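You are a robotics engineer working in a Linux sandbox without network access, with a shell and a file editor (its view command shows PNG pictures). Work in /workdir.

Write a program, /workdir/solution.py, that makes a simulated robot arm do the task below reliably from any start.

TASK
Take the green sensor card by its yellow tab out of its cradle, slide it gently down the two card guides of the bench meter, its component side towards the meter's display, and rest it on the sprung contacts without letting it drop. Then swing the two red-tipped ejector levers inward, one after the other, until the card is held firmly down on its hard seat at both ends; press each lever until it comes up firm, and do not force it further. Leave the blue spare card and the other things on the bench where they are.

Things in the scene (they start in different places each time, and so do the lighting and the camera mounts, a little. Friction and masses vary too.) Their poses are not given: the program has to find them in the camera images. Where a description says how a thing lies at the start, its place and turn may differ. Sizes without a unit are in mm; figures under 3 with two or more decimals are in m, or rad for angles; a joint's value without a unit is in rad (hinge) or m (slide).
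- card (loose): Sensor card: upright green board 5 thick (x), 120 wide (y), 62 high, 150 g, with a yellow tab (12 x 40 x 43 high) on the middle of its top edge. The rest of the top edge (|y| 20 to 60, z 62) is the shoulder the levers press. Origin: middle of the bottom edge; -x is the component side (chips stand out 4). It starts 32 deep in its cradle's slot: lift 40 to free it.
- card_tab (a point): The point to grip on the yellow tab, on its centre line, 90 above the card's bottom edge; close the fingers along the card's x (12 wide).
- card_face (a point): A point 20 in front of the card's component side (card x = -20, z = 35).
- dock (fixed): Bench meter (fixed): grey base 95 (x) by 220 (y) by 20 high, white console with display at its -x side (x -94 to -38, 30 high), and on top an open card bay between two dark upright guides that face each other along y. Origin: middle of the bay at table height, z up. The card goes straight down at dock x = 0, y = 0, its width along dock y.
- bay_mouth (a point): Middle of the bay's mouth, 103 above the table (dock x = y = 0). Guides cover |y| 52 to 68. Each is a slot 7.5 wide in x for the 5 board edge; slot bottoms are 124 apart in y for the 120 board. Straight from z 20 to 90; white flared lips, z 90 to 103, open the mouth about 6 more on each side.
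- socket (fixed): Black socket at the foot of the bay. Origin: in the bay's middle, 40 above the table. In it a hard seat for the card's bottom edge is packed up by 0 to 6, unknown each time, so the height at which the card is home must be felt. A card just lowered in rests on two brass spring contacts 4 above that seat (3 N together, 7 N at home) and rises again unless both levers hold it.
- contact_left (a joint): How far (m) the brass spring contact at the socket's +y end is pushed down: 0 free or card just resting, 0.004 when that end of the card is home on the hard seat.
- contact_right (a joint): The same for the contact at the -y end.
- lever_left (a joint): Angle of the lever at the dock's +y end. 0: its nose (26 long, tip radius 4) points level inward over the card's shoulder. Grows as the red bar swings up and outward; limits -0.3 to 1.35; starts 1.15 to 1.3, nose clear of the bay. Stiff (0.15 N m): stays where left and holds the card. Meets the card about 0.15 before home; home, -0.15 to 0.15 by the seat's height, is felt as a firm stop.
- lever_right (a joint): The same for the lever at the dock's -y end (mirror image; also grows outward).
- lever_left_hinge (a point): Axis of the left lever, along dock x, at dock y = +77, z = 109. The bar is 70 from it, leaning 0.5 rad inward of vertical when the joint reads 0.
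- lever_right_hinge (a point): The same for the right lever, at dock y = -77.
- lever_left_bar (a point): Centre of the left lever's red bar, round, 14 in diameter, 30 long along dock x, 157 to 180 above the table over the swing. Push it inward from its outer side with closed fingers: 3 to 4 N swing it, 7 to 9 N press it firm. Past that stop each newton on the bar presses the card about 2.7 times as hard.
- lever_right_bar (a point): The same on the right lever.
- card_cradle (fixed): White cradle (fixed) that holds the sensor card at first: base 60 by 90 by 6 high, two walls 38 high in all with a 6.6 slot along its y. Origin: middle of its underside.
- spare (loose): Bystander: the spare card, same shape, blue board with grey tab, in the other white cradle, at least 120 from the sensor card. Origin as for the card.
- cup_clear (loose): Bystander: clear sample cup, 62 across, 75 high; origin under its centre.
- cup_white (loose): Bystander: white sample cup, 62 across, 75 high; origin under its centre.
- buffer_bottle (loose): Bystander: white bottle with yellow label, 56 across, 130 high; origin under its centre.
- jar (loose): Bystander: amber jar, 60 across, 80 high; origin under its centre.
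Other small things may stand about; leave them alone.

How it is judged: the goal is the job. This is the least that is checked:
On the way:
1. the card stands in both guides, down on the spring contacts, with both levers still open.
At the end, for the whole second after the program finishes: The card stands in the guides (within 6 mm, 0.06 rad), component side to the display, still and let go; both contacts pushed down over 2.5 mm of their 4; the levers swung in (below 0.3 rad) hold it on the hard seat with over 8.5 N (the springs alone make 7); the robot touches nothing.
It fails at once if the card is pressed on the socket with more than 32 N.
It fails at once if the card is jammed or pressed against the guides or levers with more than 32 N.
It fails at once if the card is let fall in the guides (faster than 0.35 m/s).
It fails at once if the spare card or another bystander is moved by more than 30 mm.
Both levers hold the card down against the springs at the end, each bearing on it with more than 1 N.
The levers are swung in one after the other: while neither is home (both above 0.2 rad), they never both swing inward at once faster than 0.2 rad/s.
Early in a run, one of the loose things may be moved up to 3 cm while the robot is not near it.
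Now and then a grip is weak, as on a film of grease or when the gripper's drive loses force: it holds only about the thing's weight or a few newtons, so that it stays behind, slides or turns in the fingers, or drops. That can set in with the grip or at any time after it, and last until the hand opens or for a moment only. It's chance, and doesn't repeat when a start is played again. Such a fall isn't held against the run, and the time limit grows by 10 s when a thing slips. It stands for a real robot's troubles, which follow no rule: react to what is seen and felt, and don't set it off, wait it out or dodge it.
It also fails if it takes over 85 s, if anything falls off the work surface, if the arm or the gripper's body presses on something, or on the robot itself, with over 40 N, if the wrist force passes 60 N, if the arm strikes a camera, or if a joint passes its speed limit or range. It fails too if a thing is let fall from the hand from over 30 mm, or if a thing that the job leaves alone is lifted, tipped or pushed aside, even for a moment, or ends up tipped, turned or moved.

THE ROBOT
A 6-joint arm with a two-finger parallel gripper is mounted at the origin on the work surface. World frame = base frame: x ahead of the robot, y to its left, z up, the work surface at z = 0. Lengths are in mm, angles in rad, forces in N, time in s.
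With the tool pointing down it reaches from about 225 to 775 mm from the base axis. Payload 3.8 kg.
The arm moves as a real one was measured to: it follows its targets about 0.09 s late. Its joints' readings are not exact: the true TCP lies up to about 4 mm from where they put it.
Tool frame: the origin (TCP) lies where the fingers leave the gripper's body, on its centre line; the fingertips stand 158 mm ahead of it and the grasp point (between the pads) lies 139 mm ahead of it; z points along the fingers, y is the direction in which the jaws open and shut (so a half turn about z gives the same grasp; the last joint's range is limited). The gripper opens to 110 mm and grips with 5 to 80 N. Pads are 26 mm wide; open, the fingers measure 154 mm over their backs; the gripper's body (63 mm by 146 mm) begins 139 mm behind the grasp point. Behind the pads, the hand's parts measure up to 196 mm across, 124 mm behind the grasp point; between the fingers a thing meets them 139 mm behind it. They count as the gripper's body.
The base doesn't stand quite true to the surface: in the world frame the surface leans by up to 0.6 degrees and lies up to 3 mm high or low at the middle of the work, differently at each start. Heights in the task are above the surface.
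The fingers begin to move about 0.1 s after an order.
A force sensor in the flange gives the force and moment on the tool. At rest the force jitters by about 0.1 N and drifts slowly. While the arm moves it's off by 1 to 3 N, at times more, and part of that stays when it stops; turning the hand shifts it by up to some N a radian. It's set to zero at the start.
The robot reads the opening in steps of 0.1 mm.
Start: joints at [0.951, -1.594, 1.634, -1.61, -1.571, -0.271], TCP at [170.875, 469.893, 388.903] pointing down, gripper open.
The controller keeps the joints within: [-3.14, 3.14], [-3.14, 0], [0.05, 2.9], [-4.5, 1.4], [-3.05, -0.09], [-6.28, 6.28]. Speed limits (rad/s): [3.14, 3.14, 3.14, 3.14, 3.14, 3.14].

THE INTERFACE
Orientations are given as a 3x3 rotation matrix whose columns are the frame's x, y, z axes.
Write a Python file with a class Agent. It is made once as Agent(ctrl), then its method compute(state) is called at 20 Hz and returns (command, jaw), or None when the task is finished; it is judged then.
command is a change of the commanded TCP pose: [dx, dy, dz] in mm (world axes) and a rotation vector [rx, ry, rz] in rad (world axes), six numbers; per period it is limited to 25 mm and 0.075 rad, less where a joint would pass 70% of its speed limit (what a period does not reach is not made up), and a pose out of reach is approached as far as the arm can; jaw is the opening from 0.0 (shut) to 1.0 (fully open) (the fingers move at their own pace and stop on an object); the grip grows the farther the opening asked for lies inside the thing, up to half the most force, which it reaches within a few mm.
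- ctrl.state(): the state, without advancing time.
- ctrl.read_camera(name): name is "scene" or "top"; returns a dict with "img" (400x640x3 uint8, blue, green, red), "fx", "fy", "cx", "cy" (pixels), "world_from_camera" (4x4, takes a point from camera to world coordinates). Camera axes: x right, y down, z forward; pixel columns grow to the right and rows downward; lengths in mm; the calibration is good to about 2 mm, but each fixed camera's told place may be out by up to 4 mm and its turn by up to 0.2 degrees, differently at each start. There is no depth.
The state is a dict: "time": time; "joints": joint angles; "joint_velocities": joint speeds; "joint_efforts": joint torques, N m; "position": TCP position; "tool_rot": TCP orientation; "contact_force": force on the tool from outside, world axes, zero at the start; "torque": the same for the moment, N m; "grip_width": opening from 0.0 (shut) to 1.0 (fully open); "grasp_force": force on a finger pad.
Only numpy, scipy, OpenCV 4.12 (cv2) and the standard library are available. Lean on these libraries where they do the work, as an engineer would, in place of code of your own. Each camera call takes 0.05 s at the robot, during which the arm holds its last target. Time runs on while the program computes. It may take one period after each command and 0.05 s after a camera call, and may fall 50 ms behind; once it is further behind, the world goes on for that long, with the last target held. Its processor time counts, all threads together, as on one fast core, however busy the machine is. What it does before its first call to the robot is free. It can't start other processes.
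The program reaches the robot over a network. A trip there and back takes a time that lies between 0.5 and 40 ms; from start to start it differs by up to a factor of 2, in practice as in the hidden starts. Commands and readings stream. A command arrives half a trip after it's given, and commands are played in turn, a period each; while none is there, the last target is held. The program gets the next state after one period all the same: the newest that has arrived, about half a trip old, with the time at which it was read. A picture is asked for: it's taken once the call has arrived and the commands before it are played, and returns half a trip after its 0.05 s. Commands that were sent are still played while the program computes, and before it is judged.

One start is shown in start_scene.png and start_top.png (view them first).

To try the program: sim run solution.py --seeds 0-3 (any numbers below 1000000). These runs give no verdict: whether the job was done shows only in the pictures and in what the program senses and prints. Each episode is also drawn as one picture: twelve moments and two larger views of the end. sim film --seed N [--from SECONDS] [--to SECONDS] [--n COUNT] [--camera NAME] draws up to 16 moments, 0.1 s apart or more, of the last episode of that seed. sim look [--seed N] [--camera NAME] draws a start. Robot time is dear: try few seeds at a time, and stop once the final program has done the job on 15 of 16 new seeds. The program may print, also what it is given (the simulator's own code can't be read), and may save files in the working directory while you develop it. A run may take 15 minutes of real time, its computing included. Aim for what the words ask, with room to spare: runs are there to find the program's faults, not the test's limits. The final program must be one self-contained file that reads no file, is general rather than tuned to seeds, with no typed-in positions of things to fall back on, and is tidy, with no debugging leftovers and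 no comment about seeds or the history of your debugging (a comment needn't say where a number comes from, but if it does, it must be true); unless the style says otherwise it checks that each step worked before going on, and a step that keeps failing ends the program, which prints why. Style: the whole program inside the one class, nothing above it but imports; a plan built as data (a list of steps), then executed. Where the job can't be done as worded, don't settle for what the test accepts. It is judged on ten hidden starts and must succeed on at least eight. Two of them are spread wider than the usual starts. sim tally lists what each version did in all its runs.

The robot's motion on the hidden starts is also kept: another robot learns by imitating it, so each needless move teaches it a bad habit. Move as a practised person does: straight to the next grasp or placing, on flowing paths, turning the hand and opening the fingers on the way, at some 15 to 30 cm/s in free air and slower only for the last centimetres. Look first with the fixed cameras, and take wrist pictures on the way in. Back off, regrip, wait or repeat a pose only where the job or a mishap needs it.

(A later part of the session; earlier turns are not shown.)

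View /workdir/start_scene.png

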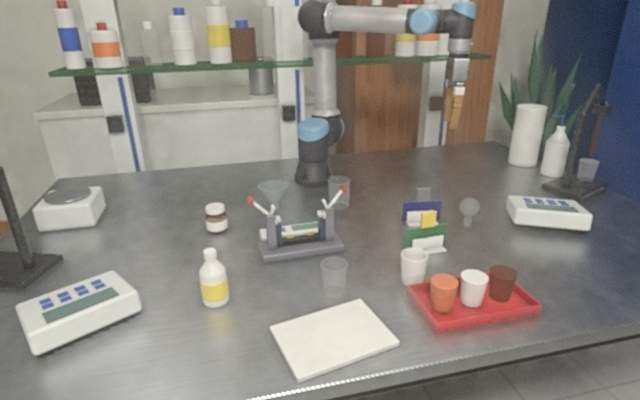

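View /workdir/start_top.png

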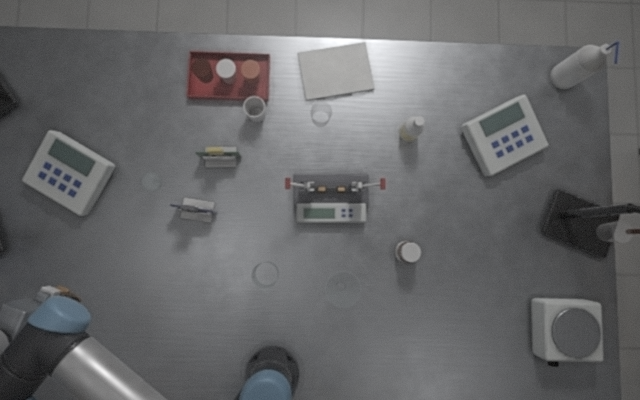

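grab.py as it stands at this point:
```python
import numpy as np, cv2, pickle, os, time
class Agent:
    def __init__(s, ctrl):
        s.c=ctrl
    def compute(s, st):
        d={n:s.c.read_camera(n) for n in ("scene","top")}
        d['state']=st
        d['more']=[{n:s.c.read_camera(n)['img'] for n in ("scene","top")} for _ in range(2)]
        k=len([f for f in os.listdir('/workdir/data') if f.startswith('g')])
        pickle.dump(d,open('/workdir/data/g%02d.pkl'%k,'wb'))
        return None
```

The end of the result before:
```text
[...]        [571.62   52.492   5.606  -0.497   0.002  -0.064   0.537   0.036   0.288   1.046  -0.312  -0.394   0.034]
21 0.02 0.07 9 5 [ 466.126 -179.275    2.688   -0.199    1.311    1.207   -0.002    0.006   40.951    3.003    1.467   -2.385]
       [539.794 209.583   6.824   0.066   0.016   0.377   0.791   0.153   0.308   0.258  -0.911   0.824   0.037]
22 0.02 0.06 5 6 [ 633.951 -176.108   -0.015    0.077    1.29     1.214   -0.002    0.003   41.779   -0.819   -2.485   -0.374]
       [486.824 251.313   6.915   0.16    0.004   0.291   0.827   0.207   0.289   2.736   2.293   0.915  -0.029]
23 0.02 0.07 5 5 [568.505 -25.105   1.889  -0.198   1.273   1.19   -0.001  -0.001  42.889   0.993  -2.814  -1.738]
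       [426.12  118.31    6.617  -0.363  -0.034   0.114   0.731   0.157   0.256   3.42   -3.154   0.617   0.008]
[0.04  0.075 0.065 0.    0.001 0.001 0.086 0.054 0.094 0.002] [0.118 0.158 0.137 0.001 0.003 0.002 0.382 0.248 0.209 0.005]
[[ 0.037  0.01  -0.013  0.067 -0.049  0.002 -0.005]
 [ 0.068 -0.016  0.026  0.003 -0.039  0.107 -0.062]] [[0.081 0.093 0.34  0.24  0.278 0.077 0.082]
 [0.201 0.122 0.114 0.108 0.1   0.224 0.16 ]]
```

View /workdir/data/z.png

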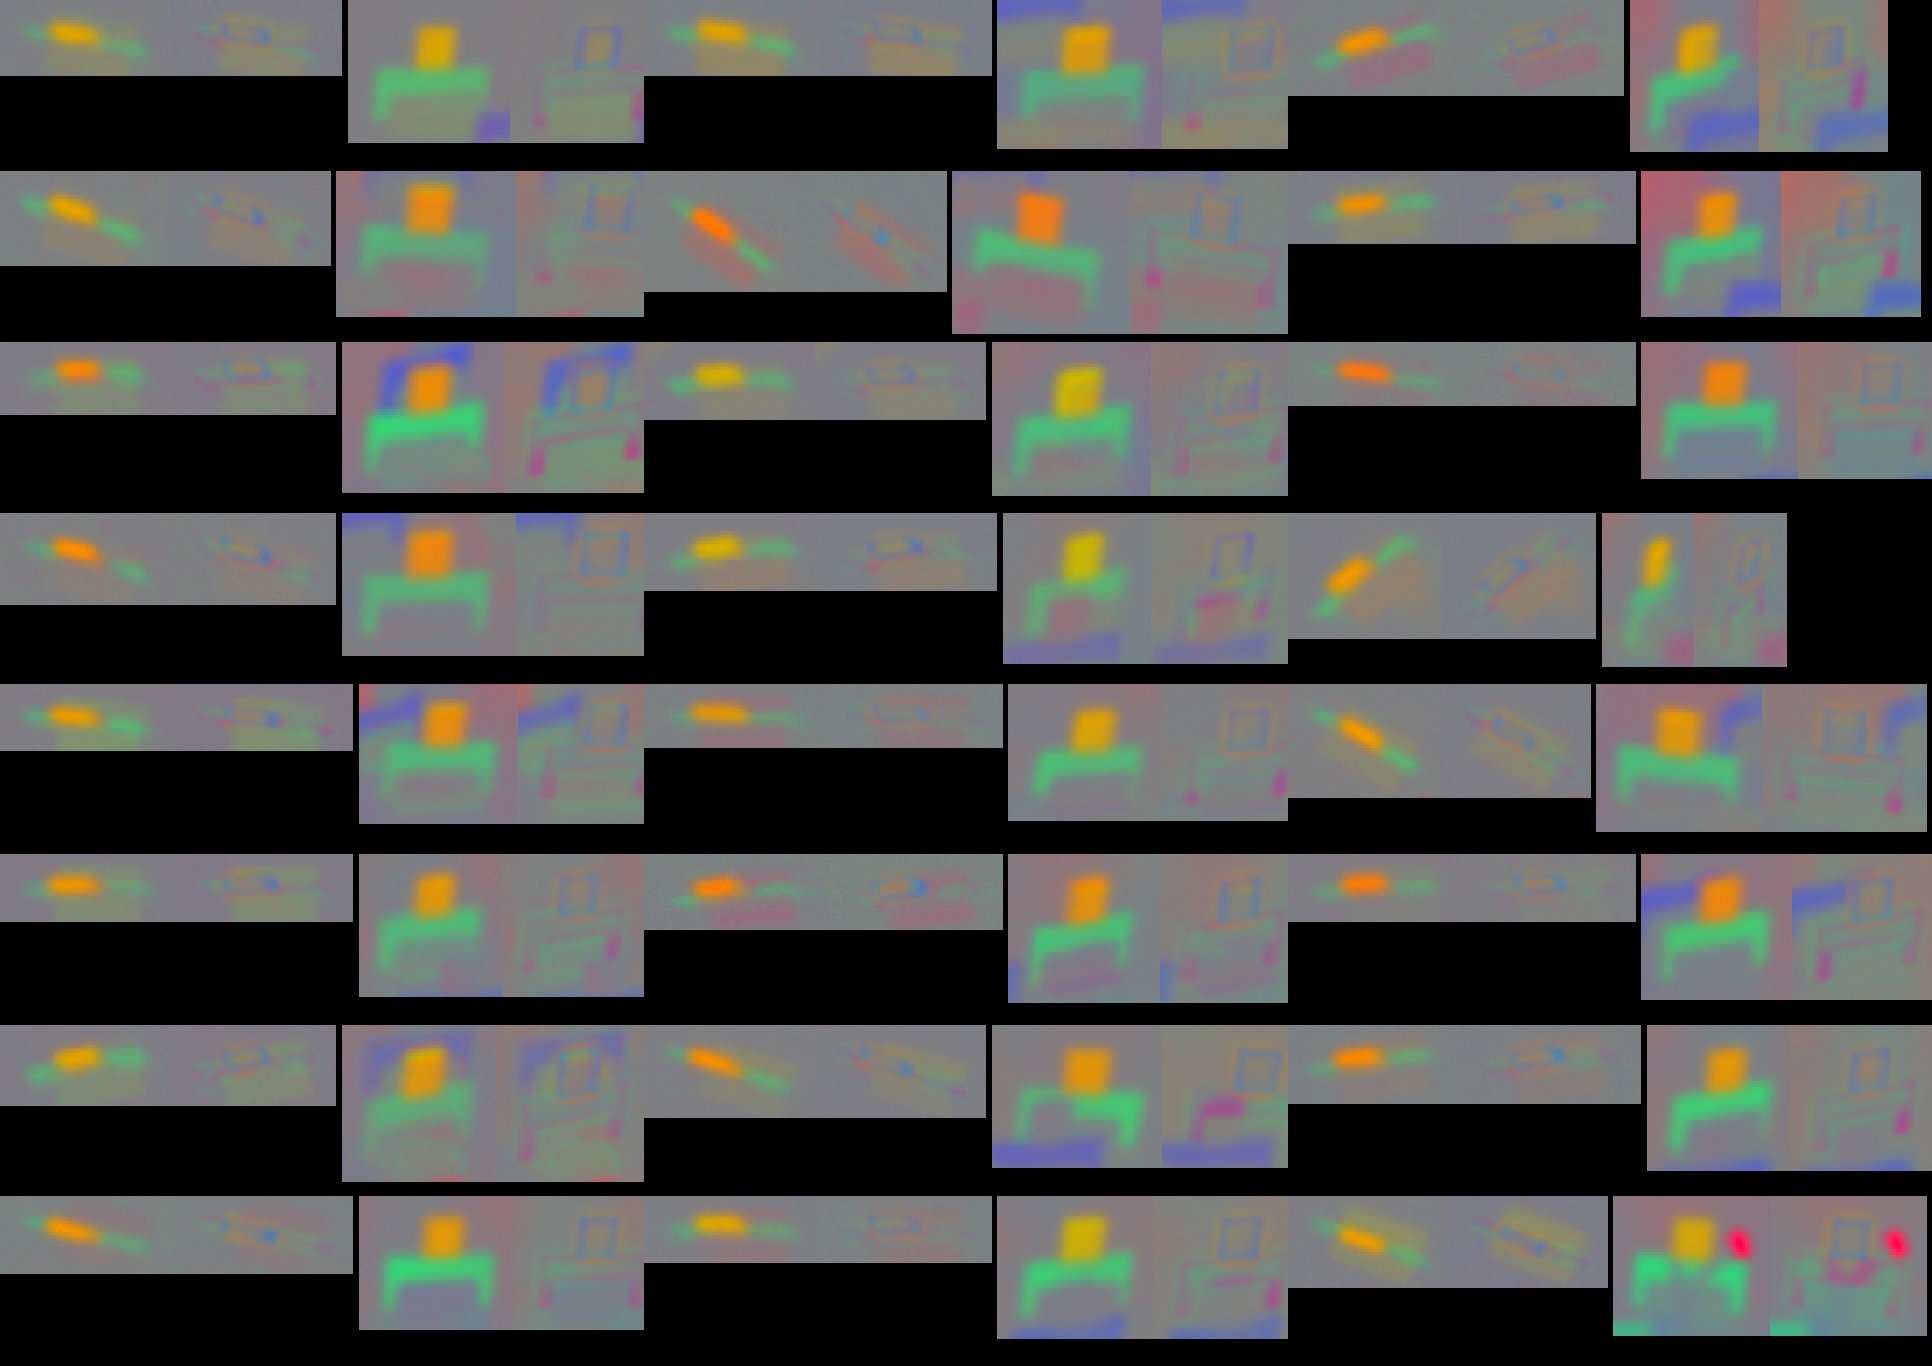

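```bash
cd /workdir; sed -i 's/BLUR=1.2/BLUR=1.6/' percep.py; cat > explore_tail.py <<'E'

    TOOL = np.array([[0., -1, 0], [-1, 0, 0], [0, 0, -1]])
    run=None
    def compute(self, st):
        self.st=st
        if self.run is None:
            self.R=st['tool_rot']@self.TOOL; self.p=st['position']+139*st['tool_rot'][:,2]; self.jaw=110; self.log=[]; self.tag=''; self.pics=[]
            self.run=self.script()
        R0,t0=self.R.copy(),self.p+139*self.R[:,2]
        R=st['tool_rot']@self.TOOL
        self.log.append((self.tag,st,self.p.copy(),self.R.copy(),self.jaw))
        if next(self.run,'end')=='end':
            import pickle,os
            k=len([f for f in os.listdir('/workdir/data') if f.startswith('e')])
            pickle.dump((self.log,self.pics,self.dock,self.card,self.camera_shift),open('/workdir/data/e%02d.pkl'%k,'wb')); return None
        return np.r_[self.p+139*self.R[:,2]-t0,Rotation.from_matrix(self.R@R0.T).as_rotvec()],self.jaw/110
    def snap(self): self.pics.append((self.tag,self.st,self.ctrl.read_camera('scene'),self.ctrl.read_camera('top')))
    def go(self,p,R=None,v=200,stop=None):
        p0,R0=self.p.copy(),self.R.copy(); rv=Rotation.from_matrix((R0 if R is None else R)@R0.T).as_rotvec()
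        n=int(max(np.linalg.norm(p-p0)/v*1.5,np.linalg.norm(rv)*1.5,.3)*20)
        for i in range(1,n+1):
            s=i/n; s=s*s*(3-2*s); self.p=p0+(p-p0)*s; self.R=self.turn(*rv*s)@R0; yield
    def wait(self,t):
        for _ in range(int(t*20)): yield
    def probe(self,d,dist,v,lim):
        f0=self.st['contact_force'].copy()
        for i in range(int(dist/v*20)):
            if np.linalg.norm(self.st['contact_force']-f0)>lim: break
            self.p=self.p+d*v/20; yield
        yield from self.wait(.5)
    def script(self):
        t,s=self.look('top'),self.look('scene'); D=self.dock=self.find_dock(t,s); C=self.card=self.find_card(t,s); Z=np.array([0,0,1.])
        D[:3,:3]=self.turn(z=self.pd[3])
        self.tag='approach'; self.jaw=50
        yield from self.go(self.at(C,(0,0,150)),C[:3,:3]); yield from self.wait(.3); self.snap()
        yield from self.go(self.at(C,(0,0,90)),v=100); yield from self.wait(.5)
        self.tag='close'; self.jaw=0; yield from self.wait(1.2); self.snap()
        p=self.p.copy()
        self.tag='px+'; yield from self.probe(C[:3,0],6,4,6); yield from self.go(p); yield from self.wait(.3)
        self.tag='px-'; yield from self.probe(-C[:3,0],6,4,6); yield from self.go(p); yield from self.wait(.3)
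        self.tag='lift'; yield from self.go(self.at(C,(0,0,290)),v=150); yield from self.wait(.5)
        self.tag='carry'; yield from self.go(self.at(D,(0,0,290)),D[:3,:3]); yield from self.wait(.5); self.snap()
        self.tag='turn'; yield from self.go(self.p,D[:3,:3]@self.turn(z=3.0)); yield from self.wait(.5); self.snap(); yield from self.go(self.p,D[:3,:3])
        self.tag='hover'; yield from self.go(self.at(D,(0,0,240))); yield from self.wait(.5); self.snap()
        self.tag='down'; yield from self.probe(-Z,85,15,8)
        p=self.p.copy()
        for n,d in (('x+',D[:3,0]),('x-',-D[:3,0]),('y+',D[:3,1]),('y-',-D[:3,1])):
            self.tag=n; yield from self.probe(d,6,3,5); yield from self.go(p); yield from self.wait(.3)
        self.tag='touch'; yield from self.probe(-Z,35,8,7); self.snap()
        self.tag='release'; self.jaw=40; yield from self.wait(.8)
        yield from self.go(self.at(D,(0,0,215)))
        for side,ang in ((1,self.pd[4]),(-1,self.pd[5])):
            self.tag='tolever'; self.jaw=0
            def ps(a,gap):
                R=D[:3,:3]@self.turn(x=side*0.4*(1.25-a)/1.25)
                return self.at(D,self.bar_centre(side,a))+R@[0,side*(20+gap),8],R
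            p,R=ps(ang,10); yield from self.go(np.r_[p[:2],215],R); yield from self.go(p); yield from self.wait(.4); self.snap()
            self.tag='lever%d'%side; f0=self.st['contact_force'].copy(); yield from self.go(ps(ang,0)[0],v=20)
            a=ang
            while a>-.45 and np.linalg.norm(self.st['contact_force']-f0)<8.5:
                a-=(30 if a>.45 else 6)/70/20; self.p,self.R=ps(a,0); yield
            yield from self.wait(.6); self.snap()
            self.tag='back'; yield from self.go(ps(a,12)[0],v=30); yield from self.wait(.3); yield from self.go(np.r_[self.p[:2],215])
        yield from self.go(self.at(D,(0,0,280)),D[:3,:3]); yield from self.wait(.3); self.snap()
E
cat percep.py explore_tail.py > explore.py; sim run explore.py --seeds 3; ls pics; python3 -c "import matplotlib; print(matplotlib.__version__)"
```

```text
seed 3: ran (75.02 s)
  peaks (forces smoothed over 0.04 s; joint_speed as a share of its limit): {'wrist_N': 12.57, 'joint_speed': 0.32}
seed 3 drawn, picture: /workdir/pics/film_25_3.png
1 run
film_25_3.png
look_1.png
look_2.png
Traceback (most recent call last):
  File "<string>", line 1, in <module>
    import matplotlib; print(matplotlib.__version__)
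    ^^^^^^^^^^^^^^^^^
ModuleNotFoundError: No module named 'matplotlib'
```

View /workdir/pics/film_25_3.png

```bash
cd /workdir; cat > show.py <<'E'
import pickle,sys,numpy as np,cv2
np.set_printoptions(precision=2,suppress=True,linewidth=200,floatmode='fixed',sign=' ')
log,pics,D,C,sh=pickle.load(open(sys.argv[1],'rb'))
for i,(tag,st,p,R,jaw) in enumerate(log):
    if tag in sys.argv[3:] and i%int(sys.argv[2])==0:
        T=C if tag in('close','px+','px-','lift','approach') else D; M=T[:3,:3]
        g=st['position']+139*st['tool_rot'][:,2]
        print(tag,'%.2f'%st['time'],(p-T[:3,3])@M,(g-p)@M,'F',st['contact_force']@M,'M',st['torque']@M,'%.1f %.1f'%(st['grip_width']*110,st['grasp_force']))
E
python3 show.py data/e00.pkl 3 approach close px+ px- lift carry hover down
```

```bash
cd /workdir; python3 show.py data/e00.pkl 3 x+ x- y+ y- touch release
```

```bash
cd /workdir; python3 show.py data/e00.pkl 3 lever1 lever-1 back
```

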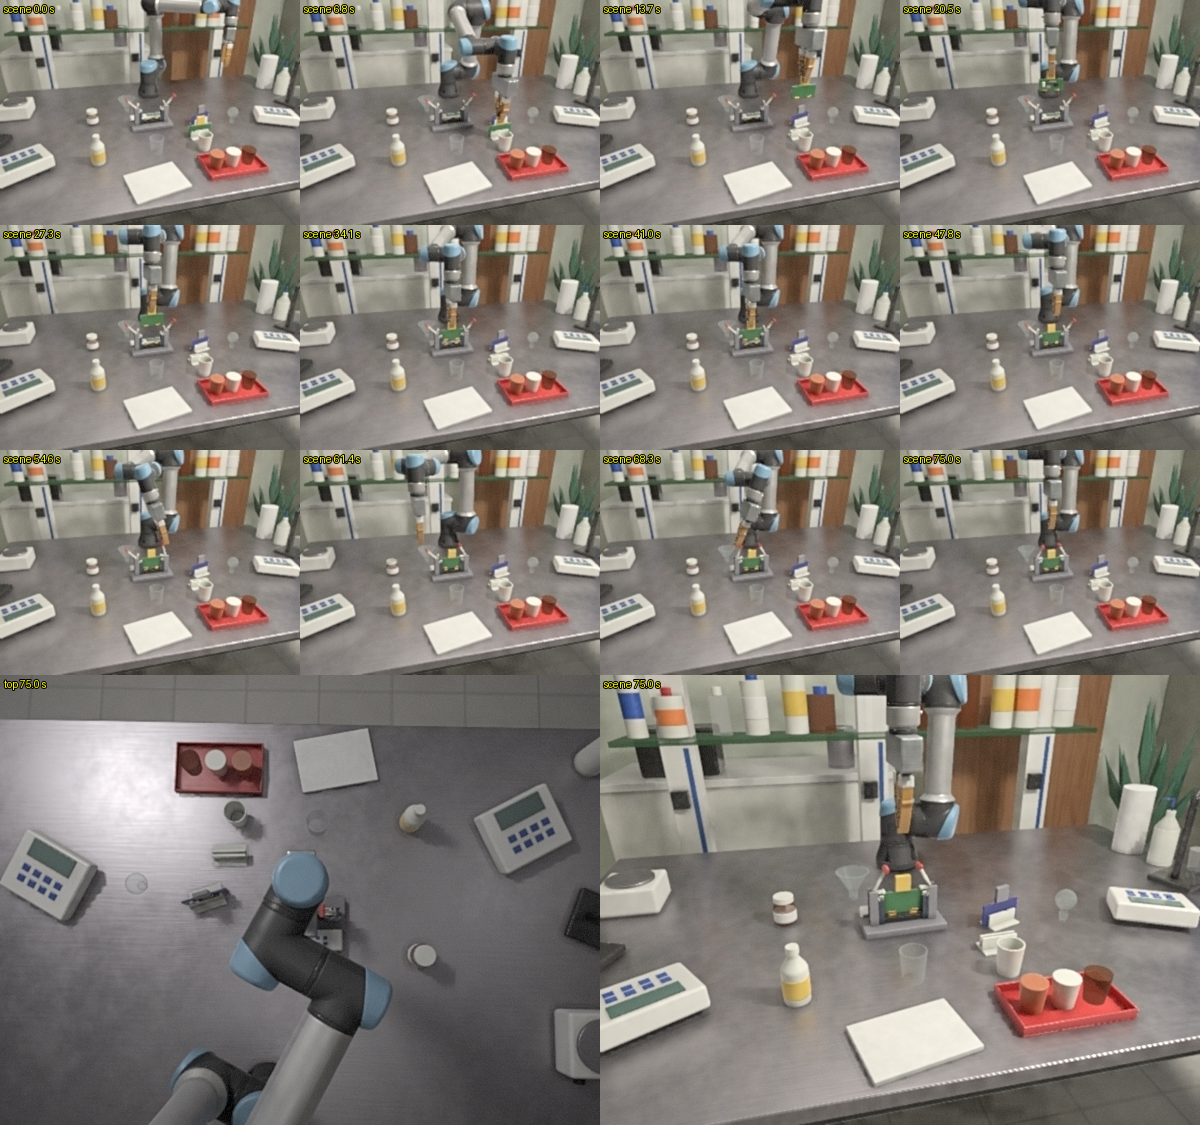

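```text
approach 0.30 [-418.25  378.93  242.29] [-1.21  1.09  0.29] F [-0.26  0.45 -0.26] M [ 0.03  0.03  0.00] 106.9 0.0
approach 0.45 [-413.90  374.99  241.33] [-3.23  2.93  0.73] F [-0.71  0.07 -0.74] M [ 0.03  0.02 -0.00] 59.0 0.0
approach 0.60 [-406.91  368.66  239.79] [-5.07  4.61  1.14] F [-0.92  0.34 -0.28] M [ 0.02  0.03 -0.00] 50.3 0.0
approach 0.75 [-397.51  360.14  237.71] [-6.78  6.13  1.47] F [-0.22  0.24 -0.92] M [ 0.04  0.02  0.00] 50.0 0.0
approach 0.90 [-385.89  349.61  235.15] [-8.30  7.58  1.87] F [-0.14  0.97 -1.73] M [ 0.03  0.03  0.00] 50.0 0.0
approach 1.05 [-372.28  337.28  232.14] [-9.72  8.85  2.16] F [-0.50  0.44 -2.30] M [ 0.02  0.01  0.00] 50.0 0.0
approach 1.20 [-356.88  323.33  228.75] [-10.98   9.98   2.42] F [-1.44 -0.46 -1.47] M [ 0.02  0.03 -0.01] 50.0 0.0
approach 1.35 [-339.92  307.96  225.00] [-12.02  11.00   2.70] F [-1.03 -0.94  0.89] M [ 0.02  0.02 -0.00] 50.0 0.0
approach 1.50 [-321.60  291.37  220.96] [-12.98  11.85   2.89] F [-1.63 -0.03 -1.74] M [ 0.01  0.02 -0.01] 50.0 0.0
approach 1.65 [-302.15  273.74  216.67] [-13.76  12.58   3.09] F [-1.85  0.50 -0.39] M [ 0.03  0.01 -0.01] 50.0 0.0
approach 1.80 [-281.76  255.27  212.17] [-14.40  13.18   3.25] F [-0.28 -1.00 -1.00] M [ 0.01  0.01 -0.00] 50.0 0.0
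approach 1.95 [-260.67  236.16  207.52] [-14.91  13.65   3.35] F [ 0.08 -2.56 -0.61] M [-0.00  0.01  0.00] 50.0 0.0
approach 2.10 [-239.07  216.60  202.75] [-15.24  13.96   3.38] F [-2.39 -0.26 -0.58] M [ 0.01  0.02 -0.00] 50.0 0.0
approach 2.25 [-217.19  196.77  197.92] [-15.44  14.12   3.42] F [ 0.09  0.25 -0.12] M [ 0.01 -0.00 -0.01] 50.0 0.0
approach 2.40 [-195.24  176.89  193.08] [-15.46  14.16   3.48] F [-0.77 -1.18  1.19] M [-0.01  0.00 -0.00] 50.0 0.0
approach 2.55 [-173.43  157.13  188.27] [-15.37  14.07   3.44] F [-1.88 -0.39  0.05] M [ 0.00 -0.00 -0.01] 50.0 0.0
approach 2.70 [-151.98  137.69  183.53] [-15.10  13.81   3.37] F [ 0.08  0.26 -2.78] M [ 0.00  0.00 -0.01] 50.0 0.0
approach 2.85 [-131.10  118.77  178.93] [-14.68  13.45   3.30] F [ 0.68 -0.16 -0.34] M [ 0.00 -0.00 -0.00] 50.0 0.0
approach 3.00 [-111.00  100.56  174.49] [-14.12  12.88   3.16] F [-1.38 -0.19 -1.62] M [-0.00  0.00 -0.01] 50.0 0.0
approach 3.15 [-91.90  83.26 170.28] [-13.41  12.23   3.02] F [-1.68  0.77 -0.56] M [-0.01 -0.01  0.00] 50.0 0.0
approach 3.30 [-74.01  67.05 166.33] [-12.57  11.42   2.80] F [-0.31 -0.51 -1.07] M [-0.01 -0.01 -0.00] 50.0 0.0
approach 3.45 [-57.54  52.13 162.70] [-11.54  10.49   2.55] F [-1.65  0.47 -0.92] M [-0.01 -0.02 -0.00] 50.0 0.0
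approach 3.60 [-42.72  38.70 159.43] [-10.36   9.43   2.29] F [-1.32  0.39 -0.41] M [-0.01 -0.02 -0.00] 50.0 0.0
approach 3.75 [-29.75  26.95 156.56] [-9.07  8.24  1.95] F [-0.79  0.95 -0.29] M [-0.01 -0.02 -0.01] 50.0 0.0
approach 3.90 [-18.84  17.07 154.16] [-7.57  6.88  1.71] F [-0.41  0.08 -0.52] M [-0.02 -0.02 -0.01] 50.0 0.0
approach 4.05 [-10.22   9.26 152.26] [-5.98  5.37  1.27] F [-1.46 -0.39 -0.34] M [-0.02 -0.01 -0.01] 50.0 0.0
approach 4.20 [ -4.09   3.71 150.90] [-4.16  3.78  0.95] F [ 0.57  0.38 -0.80] M [-0.02 -0.02 -0.01] 50.0 0.0
approach 4.35 [ -0.67   0.61 150.15] [-2.25  2.00  0.45] F [-1.64 -0.72 -1.16] M [-0.03 -0.02 -0.01] 50.0 0.0
approach 4.50 [   0.00    0.00  150.00] [-0.34  0.29  0.02] F [-1.61 -0.07 -0.20] M [-0.03 -0.02 -0.01] 50.0 0.0
approach 4.65 [   0.00    0.00  150.00] [-0.00  0.00 -0.07] F [-1.56  0.15 -0.13] M [ 0.00  0.02 -0.01] 50.0 0.0
approach 4.97 [   0.00    0.00  149.47] [ 0.00 -0.01  0.51] F [-1.68  0.24 -0.14] M [ 0.00  0.02 -0.01] 50.0 0.0
approach 5.12 [   0.00    0.00  142.43] [ 0.15 -0.05  5.52] F [-0.16 -0.43  0.21] M [-0.00  0.00 -0.00] 50.0 0.0
approach 5.27 [   0.00    0.00  129.84] [ 0.12  0.02  9.21] F [-0.12  0.01 -1.20] M [ 0.01  0.01 -0.01] 50.0 0.0
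approach 5.42 [   0.00    0.00  115.02] [  0.07   0.01  10.55] F [-0.49  0.13  0.05] M [-0.00  0.00  0.00] 50.0 0.0
approach 5.57 [   0.00    0.00  101.32] [ 0.03 -0.02  9.52] F [ 0.35  0.17  0.04] M [ 0.00 -0.00 -0.01] 50.0 0.0
approach 5.72 [  0.00   0.00  92.06] [-0.05  0.02  6.15] F [-0.29  1.13  0.41] M [ 0.01 -0.01 -0.00] 50.0 0.0
approach 5.87 [  0.00   0.00  90.00] [-0.09 -0.02  0.98] F [-0.47  0.26 -1.31] M [ 0.00  0.01 -0.01] 50.0 0.0
approach 6.02 [  0.00   0.00  90.00] [-0.01 -0.03 -0.04] F [-0.64  0.23 -1.26] M [ 0.00  0.00 -0.01] 50.0 0.0
approach 6.17 [  0.00   0.00  90.00] [-0.00 -0.01  0.01] F [-0.65  0.43 -0.98] M [ 0.00  0.00 -0.00] 50.0 0.0
approach 6.32 [  0.00   0.00  90.00] [ 0.03 -0.01  0.02] F [-0.67  0.32 -0.99] M [ 0.02  0.00 -0.01] 50.0 0.0
close 6.47 [  0.00   0.00  90.00] [ 0.02 -0.00  0.01] F [-0.62  0.40 -0.95] M [ 0.00 -0.00 -0.01] 47.0 0.0
close 6.62 [  0.00   0.00  90.00] [ 0.38  0.02  0.10] F [ 5.03  1.22 -2.46] M [ 0.19 -1.84 -0.19] 10.4 39.8
close 6.77 [  0.00   0.00  90.00] [ 0.49  0.01  0.14] F [ 3.92  0.93 -2.58] M [ 0.14 -1.61 -0.19] 10.4 39.8
close 6.92 [  0.00   0.00  90.00] [ 0.47 -0.01  0.13] F [ 3.99  0.85 -2.60] M [ 0.14 -1.61 -0.18] 10.4 39.8
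close 7.07 [  0.00   0.00  90.00] [ 0.49  0.00  0.13] F [ 3.70  0.79 -2.39] M [ 0.14 -1.61 -0.18] 10.4 39.8
close 7.22 [  0.00   0.00  90.00] [ 0.49 -0.03  0.15] F [ 3.87  0.67 -2.70] M [ 0.15 -1.61 -0.18] 10.4 39.8
close 7.37 [  0.00   0.00  90.00] [ 0.51  0.01  0.17] F [ 3.87  0.97 -2.46] M [ 0.14 -1.60 -0.19] 10.4 39.8
close 7.52 [  0.00   0.00  90.00] [ 0.48  0.00  0.13] F [ 3.87  0.87 -2.55] M [ 0.15 -1.61 -0.19] 10.4 39.8
px+ 7.83 [ 0.60 -0.00 90.00] [ 0.04  0.02  0.12] F [ 3.15  0.65 -2.25] M [ 0.13 -1.40 -0.16] 10.3 39.8
px+ 7.97 [ 1.20 -0.00 90.00] [-0.10  0.03  0.11] F [ 1.79  0.74 -1.78] M [ 0.08 -0.83 -0.13] 10.3 39.8
px+ 8.12 [ 1.80 -0.00 90.00] [-0.30  0.00  0.05] F [-0.30  0.13 -0.12] M [ 0.02 -0.13 -0.16] 10.2 39.8
px+ 8.28 [ 2.20 -0.00 90.00] [-0.27 -0.02  0.07] F [-2.57  0.53  0.92] M [ 0.01  0.61 -0.19] 10.2 39.9
px+ 8.43 [ 2.20 -0.00 90.00] [-0.13 -0.01  0.06] F [-2.79  0.05  1.46] M [ 0.00  0.84 -0.20] 10.2 39.9
px+ 8.57 [ 2.20 -0.00 90.00] [-0.20  0.02  0.01] F [-2.87  0.03  1.24] M [ 0.01  0.83 -0.20] 10.2 39.9
px+ 8.72 [ 2.20 -0.00 90.00] [-0.16 -0.00  0.02] F [-2.82  0.18  1.29] M [-0.00  0.84 -0.21] 10.2 39.9
px+ 8.88 [ 1.10 -0.00 90.00] [ 0.81 -0.02  0.04] F [-1.35 -0.09 -0.06] M [-0.02  0.20 -0.19] 10.2 39.9
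px+ 9.03 [  0.00   0.00  90.00] [ 0.99 -0.05  0.09] F [ 3.60  0.52 -2.85] M [ 0.10 -1.44 -0.17] 10.3 39.9
px+ 9.18 [  0.00   0.00  90.00] [ 0.60 -0.03  0.18] F [ 4.58  0.74 -3.55] M [ 0.14 -1.97 -0.23] 10.3 39.9
px+ 9.32 [  0.00   0.00  90.00] [ 0.59 -0.00  0.19] F [ 4.48  0.74 -3.43] M [ 0.13 -1.97 -0.23] 10.3 39.9
px- 9.47 [-0.60  0.00 90.00] [ 1.04 -0.03  0.19] F [ 5.03  0.59 -3.61] M [ 0.17 -2.19 -0.25] 10.3 39.9
px- 9.62 [-1.20  0.00 90.00] [ 1.19 -0.03  0.22] F [ 6.68  0.93 -3.80] M [ 0.16 -2.72 -0.30] 10.4 40.0
px- 9.78 [-1.80  0.00 90.00] [ 1.42  0.01  0.37] F [ 8.01  0.83 -3.93] M [ 0.16 -3.26 -0.35] 10.5 40.1
px- 9.93 [-2.40  0.00 90.00] [ 1.58  0.00  0.39] F [ 9.72  0.75 -4.30] M [ 0.16 -3.81 -0.40] 10.5 40.2
px- 10.07 [-2.80  0.00 90.00] [ 1.57 -0.03  0.50] F [11.17  1.35 -4.68] M [ 0.18 -4.34 -0.42] 10.6 40.2
px- 10.22 [-2.80  0.00 90.00] [ 1.45 -0.08  0.57] F [11.61  1.10 -4.54] M [ 0.19 -4.51 -0.42] 10.6 40.3
px- 10.38 [-2.80  0.00 90.00] [ 1.44 -0.04  0.57] F [11.44  0.84 -4.65] M [ 0.19 -4.51 -0.43] 10.6 40.3
px- 10.53 [-2.80  0.00 90.00] [ 1.45 -0.05  0.54] F [11.38  1.08 -4.76] M [ 0.19 -4.51 -0.43] 10.6 40.3
px- 10.68 [-1.40  0.00 90.00] [ 0.26 -0.08  0.57] F [ 9.78  0.73 -4.24] M [ 0.15 -3.98 -0.40] 10.6 40.2
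px- 10.82 [  0.00   0.00  90.00] [ 0.06 -0.11  0.44] F [ 4.80  0.27 -1.16] M [-0.00 -2.18 -0.25] 10.4 39.9
px- 10.97 [  0.00   0.00  90.00] [ 0.60 -0.12  0.33] F [ 3.49 -0.14 -0.64] M [-0.03 -1.58 -0.18] 10.3 39.9
px- 11.12 [  0.00   0.00  90.00] [ 0.59 -0.12  0.34] F [ 3.46  0.06 -0.60] M [-0.04 -1.57 -0.18] 10.3 39.9
lift 11.28 [  0.00   0.00  93.21] [ 0.51 -0.02 -2.48] F [ 4.14  0.65 -4.29] M [ 0.08 -1.94 -0.23] 10.3 39.9
lift 11.43 [   0.00    0.00  102.15] [ 0.44 -0.09 -6.59] F [ 3.80  0.17 -4.71] M [-0.02 -1.80 -0.21] 10.3 39.9
lift 11.57 [   0.00    0.00  115.82] [ 0.36 -0.02 -9.95] F [ 2.50  0.90 -3.62] M [-0.01 -1.51 -0.17] 10.3 39.9
lift 11.72 [   0.00    0.00  133.20] [  0.28  -0.04 -12.54] F [ 1.91  0.57 -4.09] M [-0.01 -1.14 -0.14] 10.3 39.9
lift 11.88 [   0.00    0.00  153.28] [ -0.10  -0.01 -14.58] F [ 0.33  0.28 -3.03] M [-0.00 -0.02 -0.01] 9.9 39.9
lift 12.03 [   0.00    0.00  175.05] [ -0.04   0.03 -15.65] F [-0.49 -0.58 -3.39] M [ 0.00 -0.01 -0.01] 9.9 39.9
lift 12.18 [   0.00    0.00  197.49] [ -0.02   0.01 -16.07] F [-0.33 -0.37 -1.47] M [-0.00 -0.01  0.00] 9.9 39.9
lift 12.32 [   0.00    0.00  219.60] [ -0.01  -0.02 -15.76] F [-0.13  0.01 -2.12] M [-0.00 -0.02 -0.00] 9.9 39.9
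lift 12.47 [   0.00    0.00  240.36] [  0.04  -0.03 -14.71] F [-1.63 -0.63 -2.99] M [ 0.01 -0.00 -0.01] 9.9 39.9
lift 12.62 [   0.00    0.00  258.75] [  0.03  -0.02 -12.99] F [-0.71 -0.84 -2.89] M [-0.00 -0.00 -0.01] 9.9 39.9
lift 12.78 [   0.00    0.00  273.77] [  0.04  -0.02 -10.50] F [-0.71  0.21 -2.28] M [ 0.00 -0.01 -0.01] 9.9 39.9
lift 12.93 [   0.00    0.00  284.40] [ 0.03 -0.01 -7.32] F [ 0.39  0.04 -3.58] M [-0.00 -0.01 -0.00] 9.9 39.9
lift 13.07 [   0.00    0.00  289.63] [ 0.06  0.01 -3.42] F [-0.86 -0.49 -2.17] M [ 0.00 -0.00 -0.01] 9.9 39.9
lift 13.22 [   0.00    0.00  290.00] [ 0.04 -0.01 -0.27] F [-0.85 -0.06 -2.26] M [ 0.00 -0.00 -0.01] 9.9 39.9
lift 13.38 [   0.00    0.00  290.00] [-0.01  0.03 -0.17] F [-0.58 -0.05 -2.73] M [ 0.00 -0.00 -0.01] 9.9 39.9
lift 13.53 [   0.00    0.00  290.00] [-0.02 -0.00 -0.17] F [-0.57 -0.05 -2.94] M [ 0.01 -0.00 -0.00] 9.9 39.9
carry 13.68 [ 167.20  198.59  297.30] [ 0.31  0.40 -0.13] F [-0.60 -0.10 -3.04] M [ 0.01 -0.01 -0.01] 9.9 39.9
carry 13.82 [ 162.60  193.13  297.10] [ 3.49  4.22 -0.10] F [ 0.15 -0.22 -2.06] M [ 0.08 -0.07 -0.01] 9.9 39.9
carry 13.97 [ 153.27  182.05  296.69] [ 6.81  8.12  0.08] F [-0.84  1.35 -2.86] M [ 0.07 -0.07 -0.01] 9.9 39.9
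carry 14.12 [ 140.13  166.44  296.12] [  9.48  11.27   0.19] F [-2.10  1.31 -2.28] M [ 0.05 -0.05  0.00] 9.9 39.9
carry 14.28 [ 124.09  147.39  295.42] [ 11.47  13.64   0.34] F [-0.40  1.17 -3.00] M [ 0.04 -0.04 -0.00] 9.9 39.9
carry 14.43 [ 106.07  125.99  294.63] [ 12.86  15.20   0.43] F [ 0.21  0.03 -1.64] M [ 0.01 -0.03 -0.00] 9.9 39.9
carry 14.57 [  86.98  103.31  293.80] [ 13.56  16.01   0.51] F [-1.05 -0.73 -2.32] M [ 0.01 -0.01 -0.01] 9.9 39.9
carry 14.72 [  67.74   80.46  292.96] [ 13.61  16.06   0.52] F [-1.54  0.34 -1.31] M [ 0.00 -0.01 -0.01] 9.9 39.9
carry 14.88 [  49.26   58.51  292.15] [ 13.02  15.38   0.52] F [-1.01 -0.05 -1.81] M [-0.01  0.00 -0.01] 9.9 39.9
carry 15.03 [  32.46   38.56  291.42] [ 11.78  13.89   0.46] F [-1.74 -1.56 -3.54] M [-0.03  0.03 -0.01] 9.9 39.9
carry 15.18 [  18.25   21.68  290.80] [  9.86  11.67   0.34] F [ 0.51  0.48 -0.50] M [-0.04  0.02 -0.00] 9.9 39.9
carry 15.32 [   7.55    8.97  290.33] [ 7.34  8.69  0.25] F [-0.72 -0.21 -2.42] M [-0.06  0.03 -0.00] 9.9 39.9
carry 15.47 [   1.28    1.52  290.06] [ 4.14  4.94  0.09] F [-0.20  0.34 -3.19] M [-0.05  0.04  0.00] 9.9 39.9
carry 15.62 [   0.00    0.00  290.00] [ 0.65  0.78 -0.06] F [-0.03  0.28 -1.56] M [-0.07  0.05 -0.00] 9.9 39.9
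carry 15.78 [   0.00    0.00  290.00] [-0.05 -0.02 -0.05] F [ 0.71  0.50 -1.91] M [-0.00 -0.02  0.01] 9.9 39.9
carry 15.93 [   0.00    0.00  290.00] [-0.06  0.02 -0.11] F [ 0.71  0.37 -1.78] M [-0.01 -0.02  0.01] 9.9 39.9
carry 16.07 [   0.00    0.00  290.00] [-0.05  0.01 -0.09] F [ 0.72  0.45 -1.93] M [ 0.00 -0.02  0.01] 9.9 39.9
hover 25.99 [   0.00    0.00  280.09] [ 0.04  0.03  9.10] F [-0.52  0.46 -2.00] M [ 0.02  0.03 -0.01] 9.9 39.9
hover 26.14 [   0.00    0.00  249.91] [ 0.31 -0.17 21.19] F [ 0.49  0.94 -0.97] M [-0.01 -0.02 -0.00] 9.9 39.9
hover 26.29 [   0.00    0.00  240.00] [-0.27  0.16  4.71] F [ 0.28  0.17 -4.81] M [-0.01 -0.01 -0.00] 9.9 39.9
hover 26.44 [   0.00    0.00  240.00] [-0.14  0.09 -0.12] F [-0.38  0.14 -1.92] M [-0.01 -0.01 -0.00] 9.9 39.9
hover 26.59 [   0.00    0.00  240.00] [-0.05  0.02 -0.12] F [-0.22  0.23 -1.78] M [-0.01 -0.01  0.00] 9.9 39.9
hover 26.74 [   0.00    0.00  240.00] [-0.02  0.02 -0.13] F [-0.40  0.21 -1.79] M [-0.01 -0.01 -0.00] 9.9 39.9
down 27.06 [   0.00    0.00  237.75] [-0.02  0.02  1.43] F [-0.09 -0.32 -1.86] M [-0.01 -0.01 -0.00] 9.9 39.9
down 27.21 [   0.00    0.00  235.50] [-0.02  0.02  1.48] F [-0.49 -0.41 -2.44] M [-0.01 -0.01 -0.00] 9.9 39.9
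down 27.36 [   0.00    0.00  233.25] [-0.07  0.03  1.48] F [-0.90 -0.56 -2.33] M [-0.01 -0.00 -0.01] 9.9 39.9
down 27.51 [   0.00    0.00  231.00] [-0.05  0.02  1.46] F [-1.15  0.07 -2.48] M [-0.01  0.01 -0.01] 9.9 39.9
down 27.66 [   0.00    0.00  228.75] [-0.03  0.02  1.50] F [-0.85 -0.83 -2.41] M [-0.01 -0.00 -0.00] 9.9 39.9
down 27.81 [   0.00    0.00  226.50] [-0.03  0.02  1.49] F [-0.84 -1.18 -2.35] M [-0.01 -0.01  0.00] 9.9 39.9
down 27.96 [   0.00    0.00  224.25] [-0.03  0.02  1.49] F [-0.73 -0.99 -1.79] M [-0.02 -0.00 -0.00] 9.9 39.9
down 28.11 [   0.00    0.00  222.00] [-0.06  0.04  1.45] F [-0.82 -0.53 -2.20] M [-0.01  0.00 -0.01] 9.9 39.9
down 28.26 [   0.00    0.00  219.75] [-0.05  0.02  1.47] F [-0.54 -0.73 -2.57] M [-0.01 -0.00 -0.01] 9.9 39.9
down 28.41 [   0.00    0.00  217.50] [-0.04  0.04  1.50] F [-0.08  0.04 -2.01] M [-0.00 -0.01  0.00] 9.9 39.9
down 28.56 [   0.00    0.00  215.25] [-0.05  0.02  1.46] F [-0.17  0.14 -2.32] M [-0.01 -0.01 -0.00] 9.9 39.9
down 28.71 [   0.00    0.00  213.00] [-0.05  0.02  1.48] F [-0.45  0.57 -1.99] M [-0.01 -0.01  0.00] 9.9 39.9
down 28.86 [   0.00    0.00  210.75] [-0.06  0.06  1.47] F [-0.31  0.13 -2.37] M [-0.00 -0.01 -0.00] 9.9 39.9
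down 29.01 [   0.00    0.00  208.50] [-0.04  0.03  1.50] F [ 0.18 -0.29 -2.04] M [-0.01 -0.01 -0.00] 9.9 39.9
down 29.16 [   0.00    0.00  206.25] [-0.06  0.03  1.45] F [-0.54  0.58 -2.31] M [ 0.00 -0.01 -0.00] 9.9 39.9
down 29.31 [   0.00    0.00  204.00] [-0.05  0.04  1.46] F [-1.07  0.35 -1.26] M [-0.00 -0.00 -0.01] 9.9 39.9
down 29.46 [   0.00    0.00  201.75] [-0.04  0.03  1.48] F [-0.41  0.41 -1.37] M [-0.01 -0.01 -0.00] 9.9 39.9
down 29.61 [   0.00    0.00  199.50] [-0.05  0.06  1.49] F [-0.01  0.56 -1.84] M [-0.00 -0.01 -0.01] 9.9 39.9
down 29.76 [   0.00    0.00  197.25] [-0.05  0.03  1.50] F [ 0.13  0.40 -1.73] M [-0.00 -0.01  0.00] 9.9 39.9
down 29.91 [   0.00    0.00  195.00] [-0.07  0.03  1.47] F [ 0.59 -0.37 -0.98] M [-0.01 -0.01  0.00] 9.9 39.9
down 30.06 [   0.00    0.00  192.75] [-0.04  0.02  1.49] F [ 0.04  0.44 -1.13] M [-0.01 -0.00 -0.00] 9.9 39.9
down 30.21 [   0.00    0.00  190.50] [-0.05  0.02  1.48] F [-0.49 -0.37 -1.48] M [-0.01 -0.00 -0.00] 9.9 39.9
down 30.36 [   0.00    0.00  188.25] [-0.07  0.04  1.50] F [-0.17 -0.76 -1.93] M [-0.00 -0.02  0.00] 9.9 39.9
down 30.51 [   0.00    0.00  186.00] [-0.05  0.03  1.49] F [-0.80 -0.30 -2.86] M [-0.00 -0.01 -0.01] 9.9 39.9
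down 30.66 [   0.00    0.00  183.75] [-0.06  0.03  1.48] F [-0.59 -0.41 -1.87] M [-0.01  0.00 -0.01] 9.9 39.9
down 30.81 [   0.00    0.00  181.50] [-0.07  0.03  1.48] F [-0.92  0.60 -1.62] M [-0.01 -0.00 -0.00] 9.9 39.9
down 30.96 [   0.00    0.00  179.25] [ 0.02 -0.23  1.63] F [-0.51 -1.71  0.82] M [-0.74  0.02 -0.00] 9.9 40.0
down 31.11 [   0.00    0.00  177.00] [ 0.11 -0.37  1.81] F [ 0.30 -1.71 -1.36] M [-0.67 -0.06 -0.01] 9.9 40.0
down 31.26 [   0.00    0.00  174.75] [-0.01 -0.30  1.59] F [-0.72 -2.15 -1.52] M [-0.88 -0.01  0.00] 9.9 40.0
down 31.41 [   0.00    0.00  172.50] [-0.00 -0.31  1.64] F [-0.66 -1.92 -1.20] M [-0.90 -0.00 -0.00] 9.9 40.0
down 31.56 [   0.00    0.00  170.25] [ 0.00 -0.32  1.63] F [-0.56 -2.04 -1.43] M [-0.93 -0.02 -0.00] 9.9 40.0
down 31.71 [   0.00    0.00  168.00] [ 0.02 -0.35  1.64] F [-0.69 -2.91 -0.95] M [-0.97 -0.02 -0.00] 9.9 40.0
down 31.86 [   0.00    0.00  165.75] [ 0.03 -0.39  1.65] F [-0.36 -3.02 -1.29] M [-1.01 -0.04  0.00] 9.9 40.0
down 32.01 [   0.00    0.00  163.50] [ 0.02 -0.38  1.67] F [-0.02 -2.08 -1.26] M [-1.02 -0.08  0.00] 9.9 40.0
down 32.16 [   0.00    0.00  161.25] [ 0.04 -0.41  1.68] F [-0.14 -2.82 -1.15] M [-1.06 -0.09  0.00] 9.9 40.0
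down 32.31 [   0.00    0.00  159.00] [ 0.05 -0.40  1.67] F [-0.78 -3.11 -1.25] M [-1.09 -0.09  0.01] 9.9 40.0
down 32.46 [   0.00    0.00  156.75] [ 0.06 -0.42  1.70] F [-1.03 -3.31 -0.92] M [-1.11 -0.10  0.01] 9.9 40.0
down 32.61 [   0.00    0.00  155.25] [ 0.07 -0.45  0.97] F [-0.57 -4.19 -1.16] M [-1.17 -0.13  0.01] 9.9 40.0
down 32.76 [   0.00    0.00  155.25] [ 0.05 -0.41  0.10] F [-0.82 -3.41 -0.63] M [-1.16 -0.09  0.02] 9.9 40.0
down 32.91 [   0.00    0.00  155.25] [ 0.04 -0.43  0.08] F [-0.72 -3.40 -0.48] M [-1.16 -0.06  0.01] 9.9 40.0
down 33.06 [   0.00    0.00  155.25] [ 0.06 -0.44  0.12] F [-0.72 -3.38 -0.59] M [-1.16 -0.07  0.02] 9.9 40.0
```

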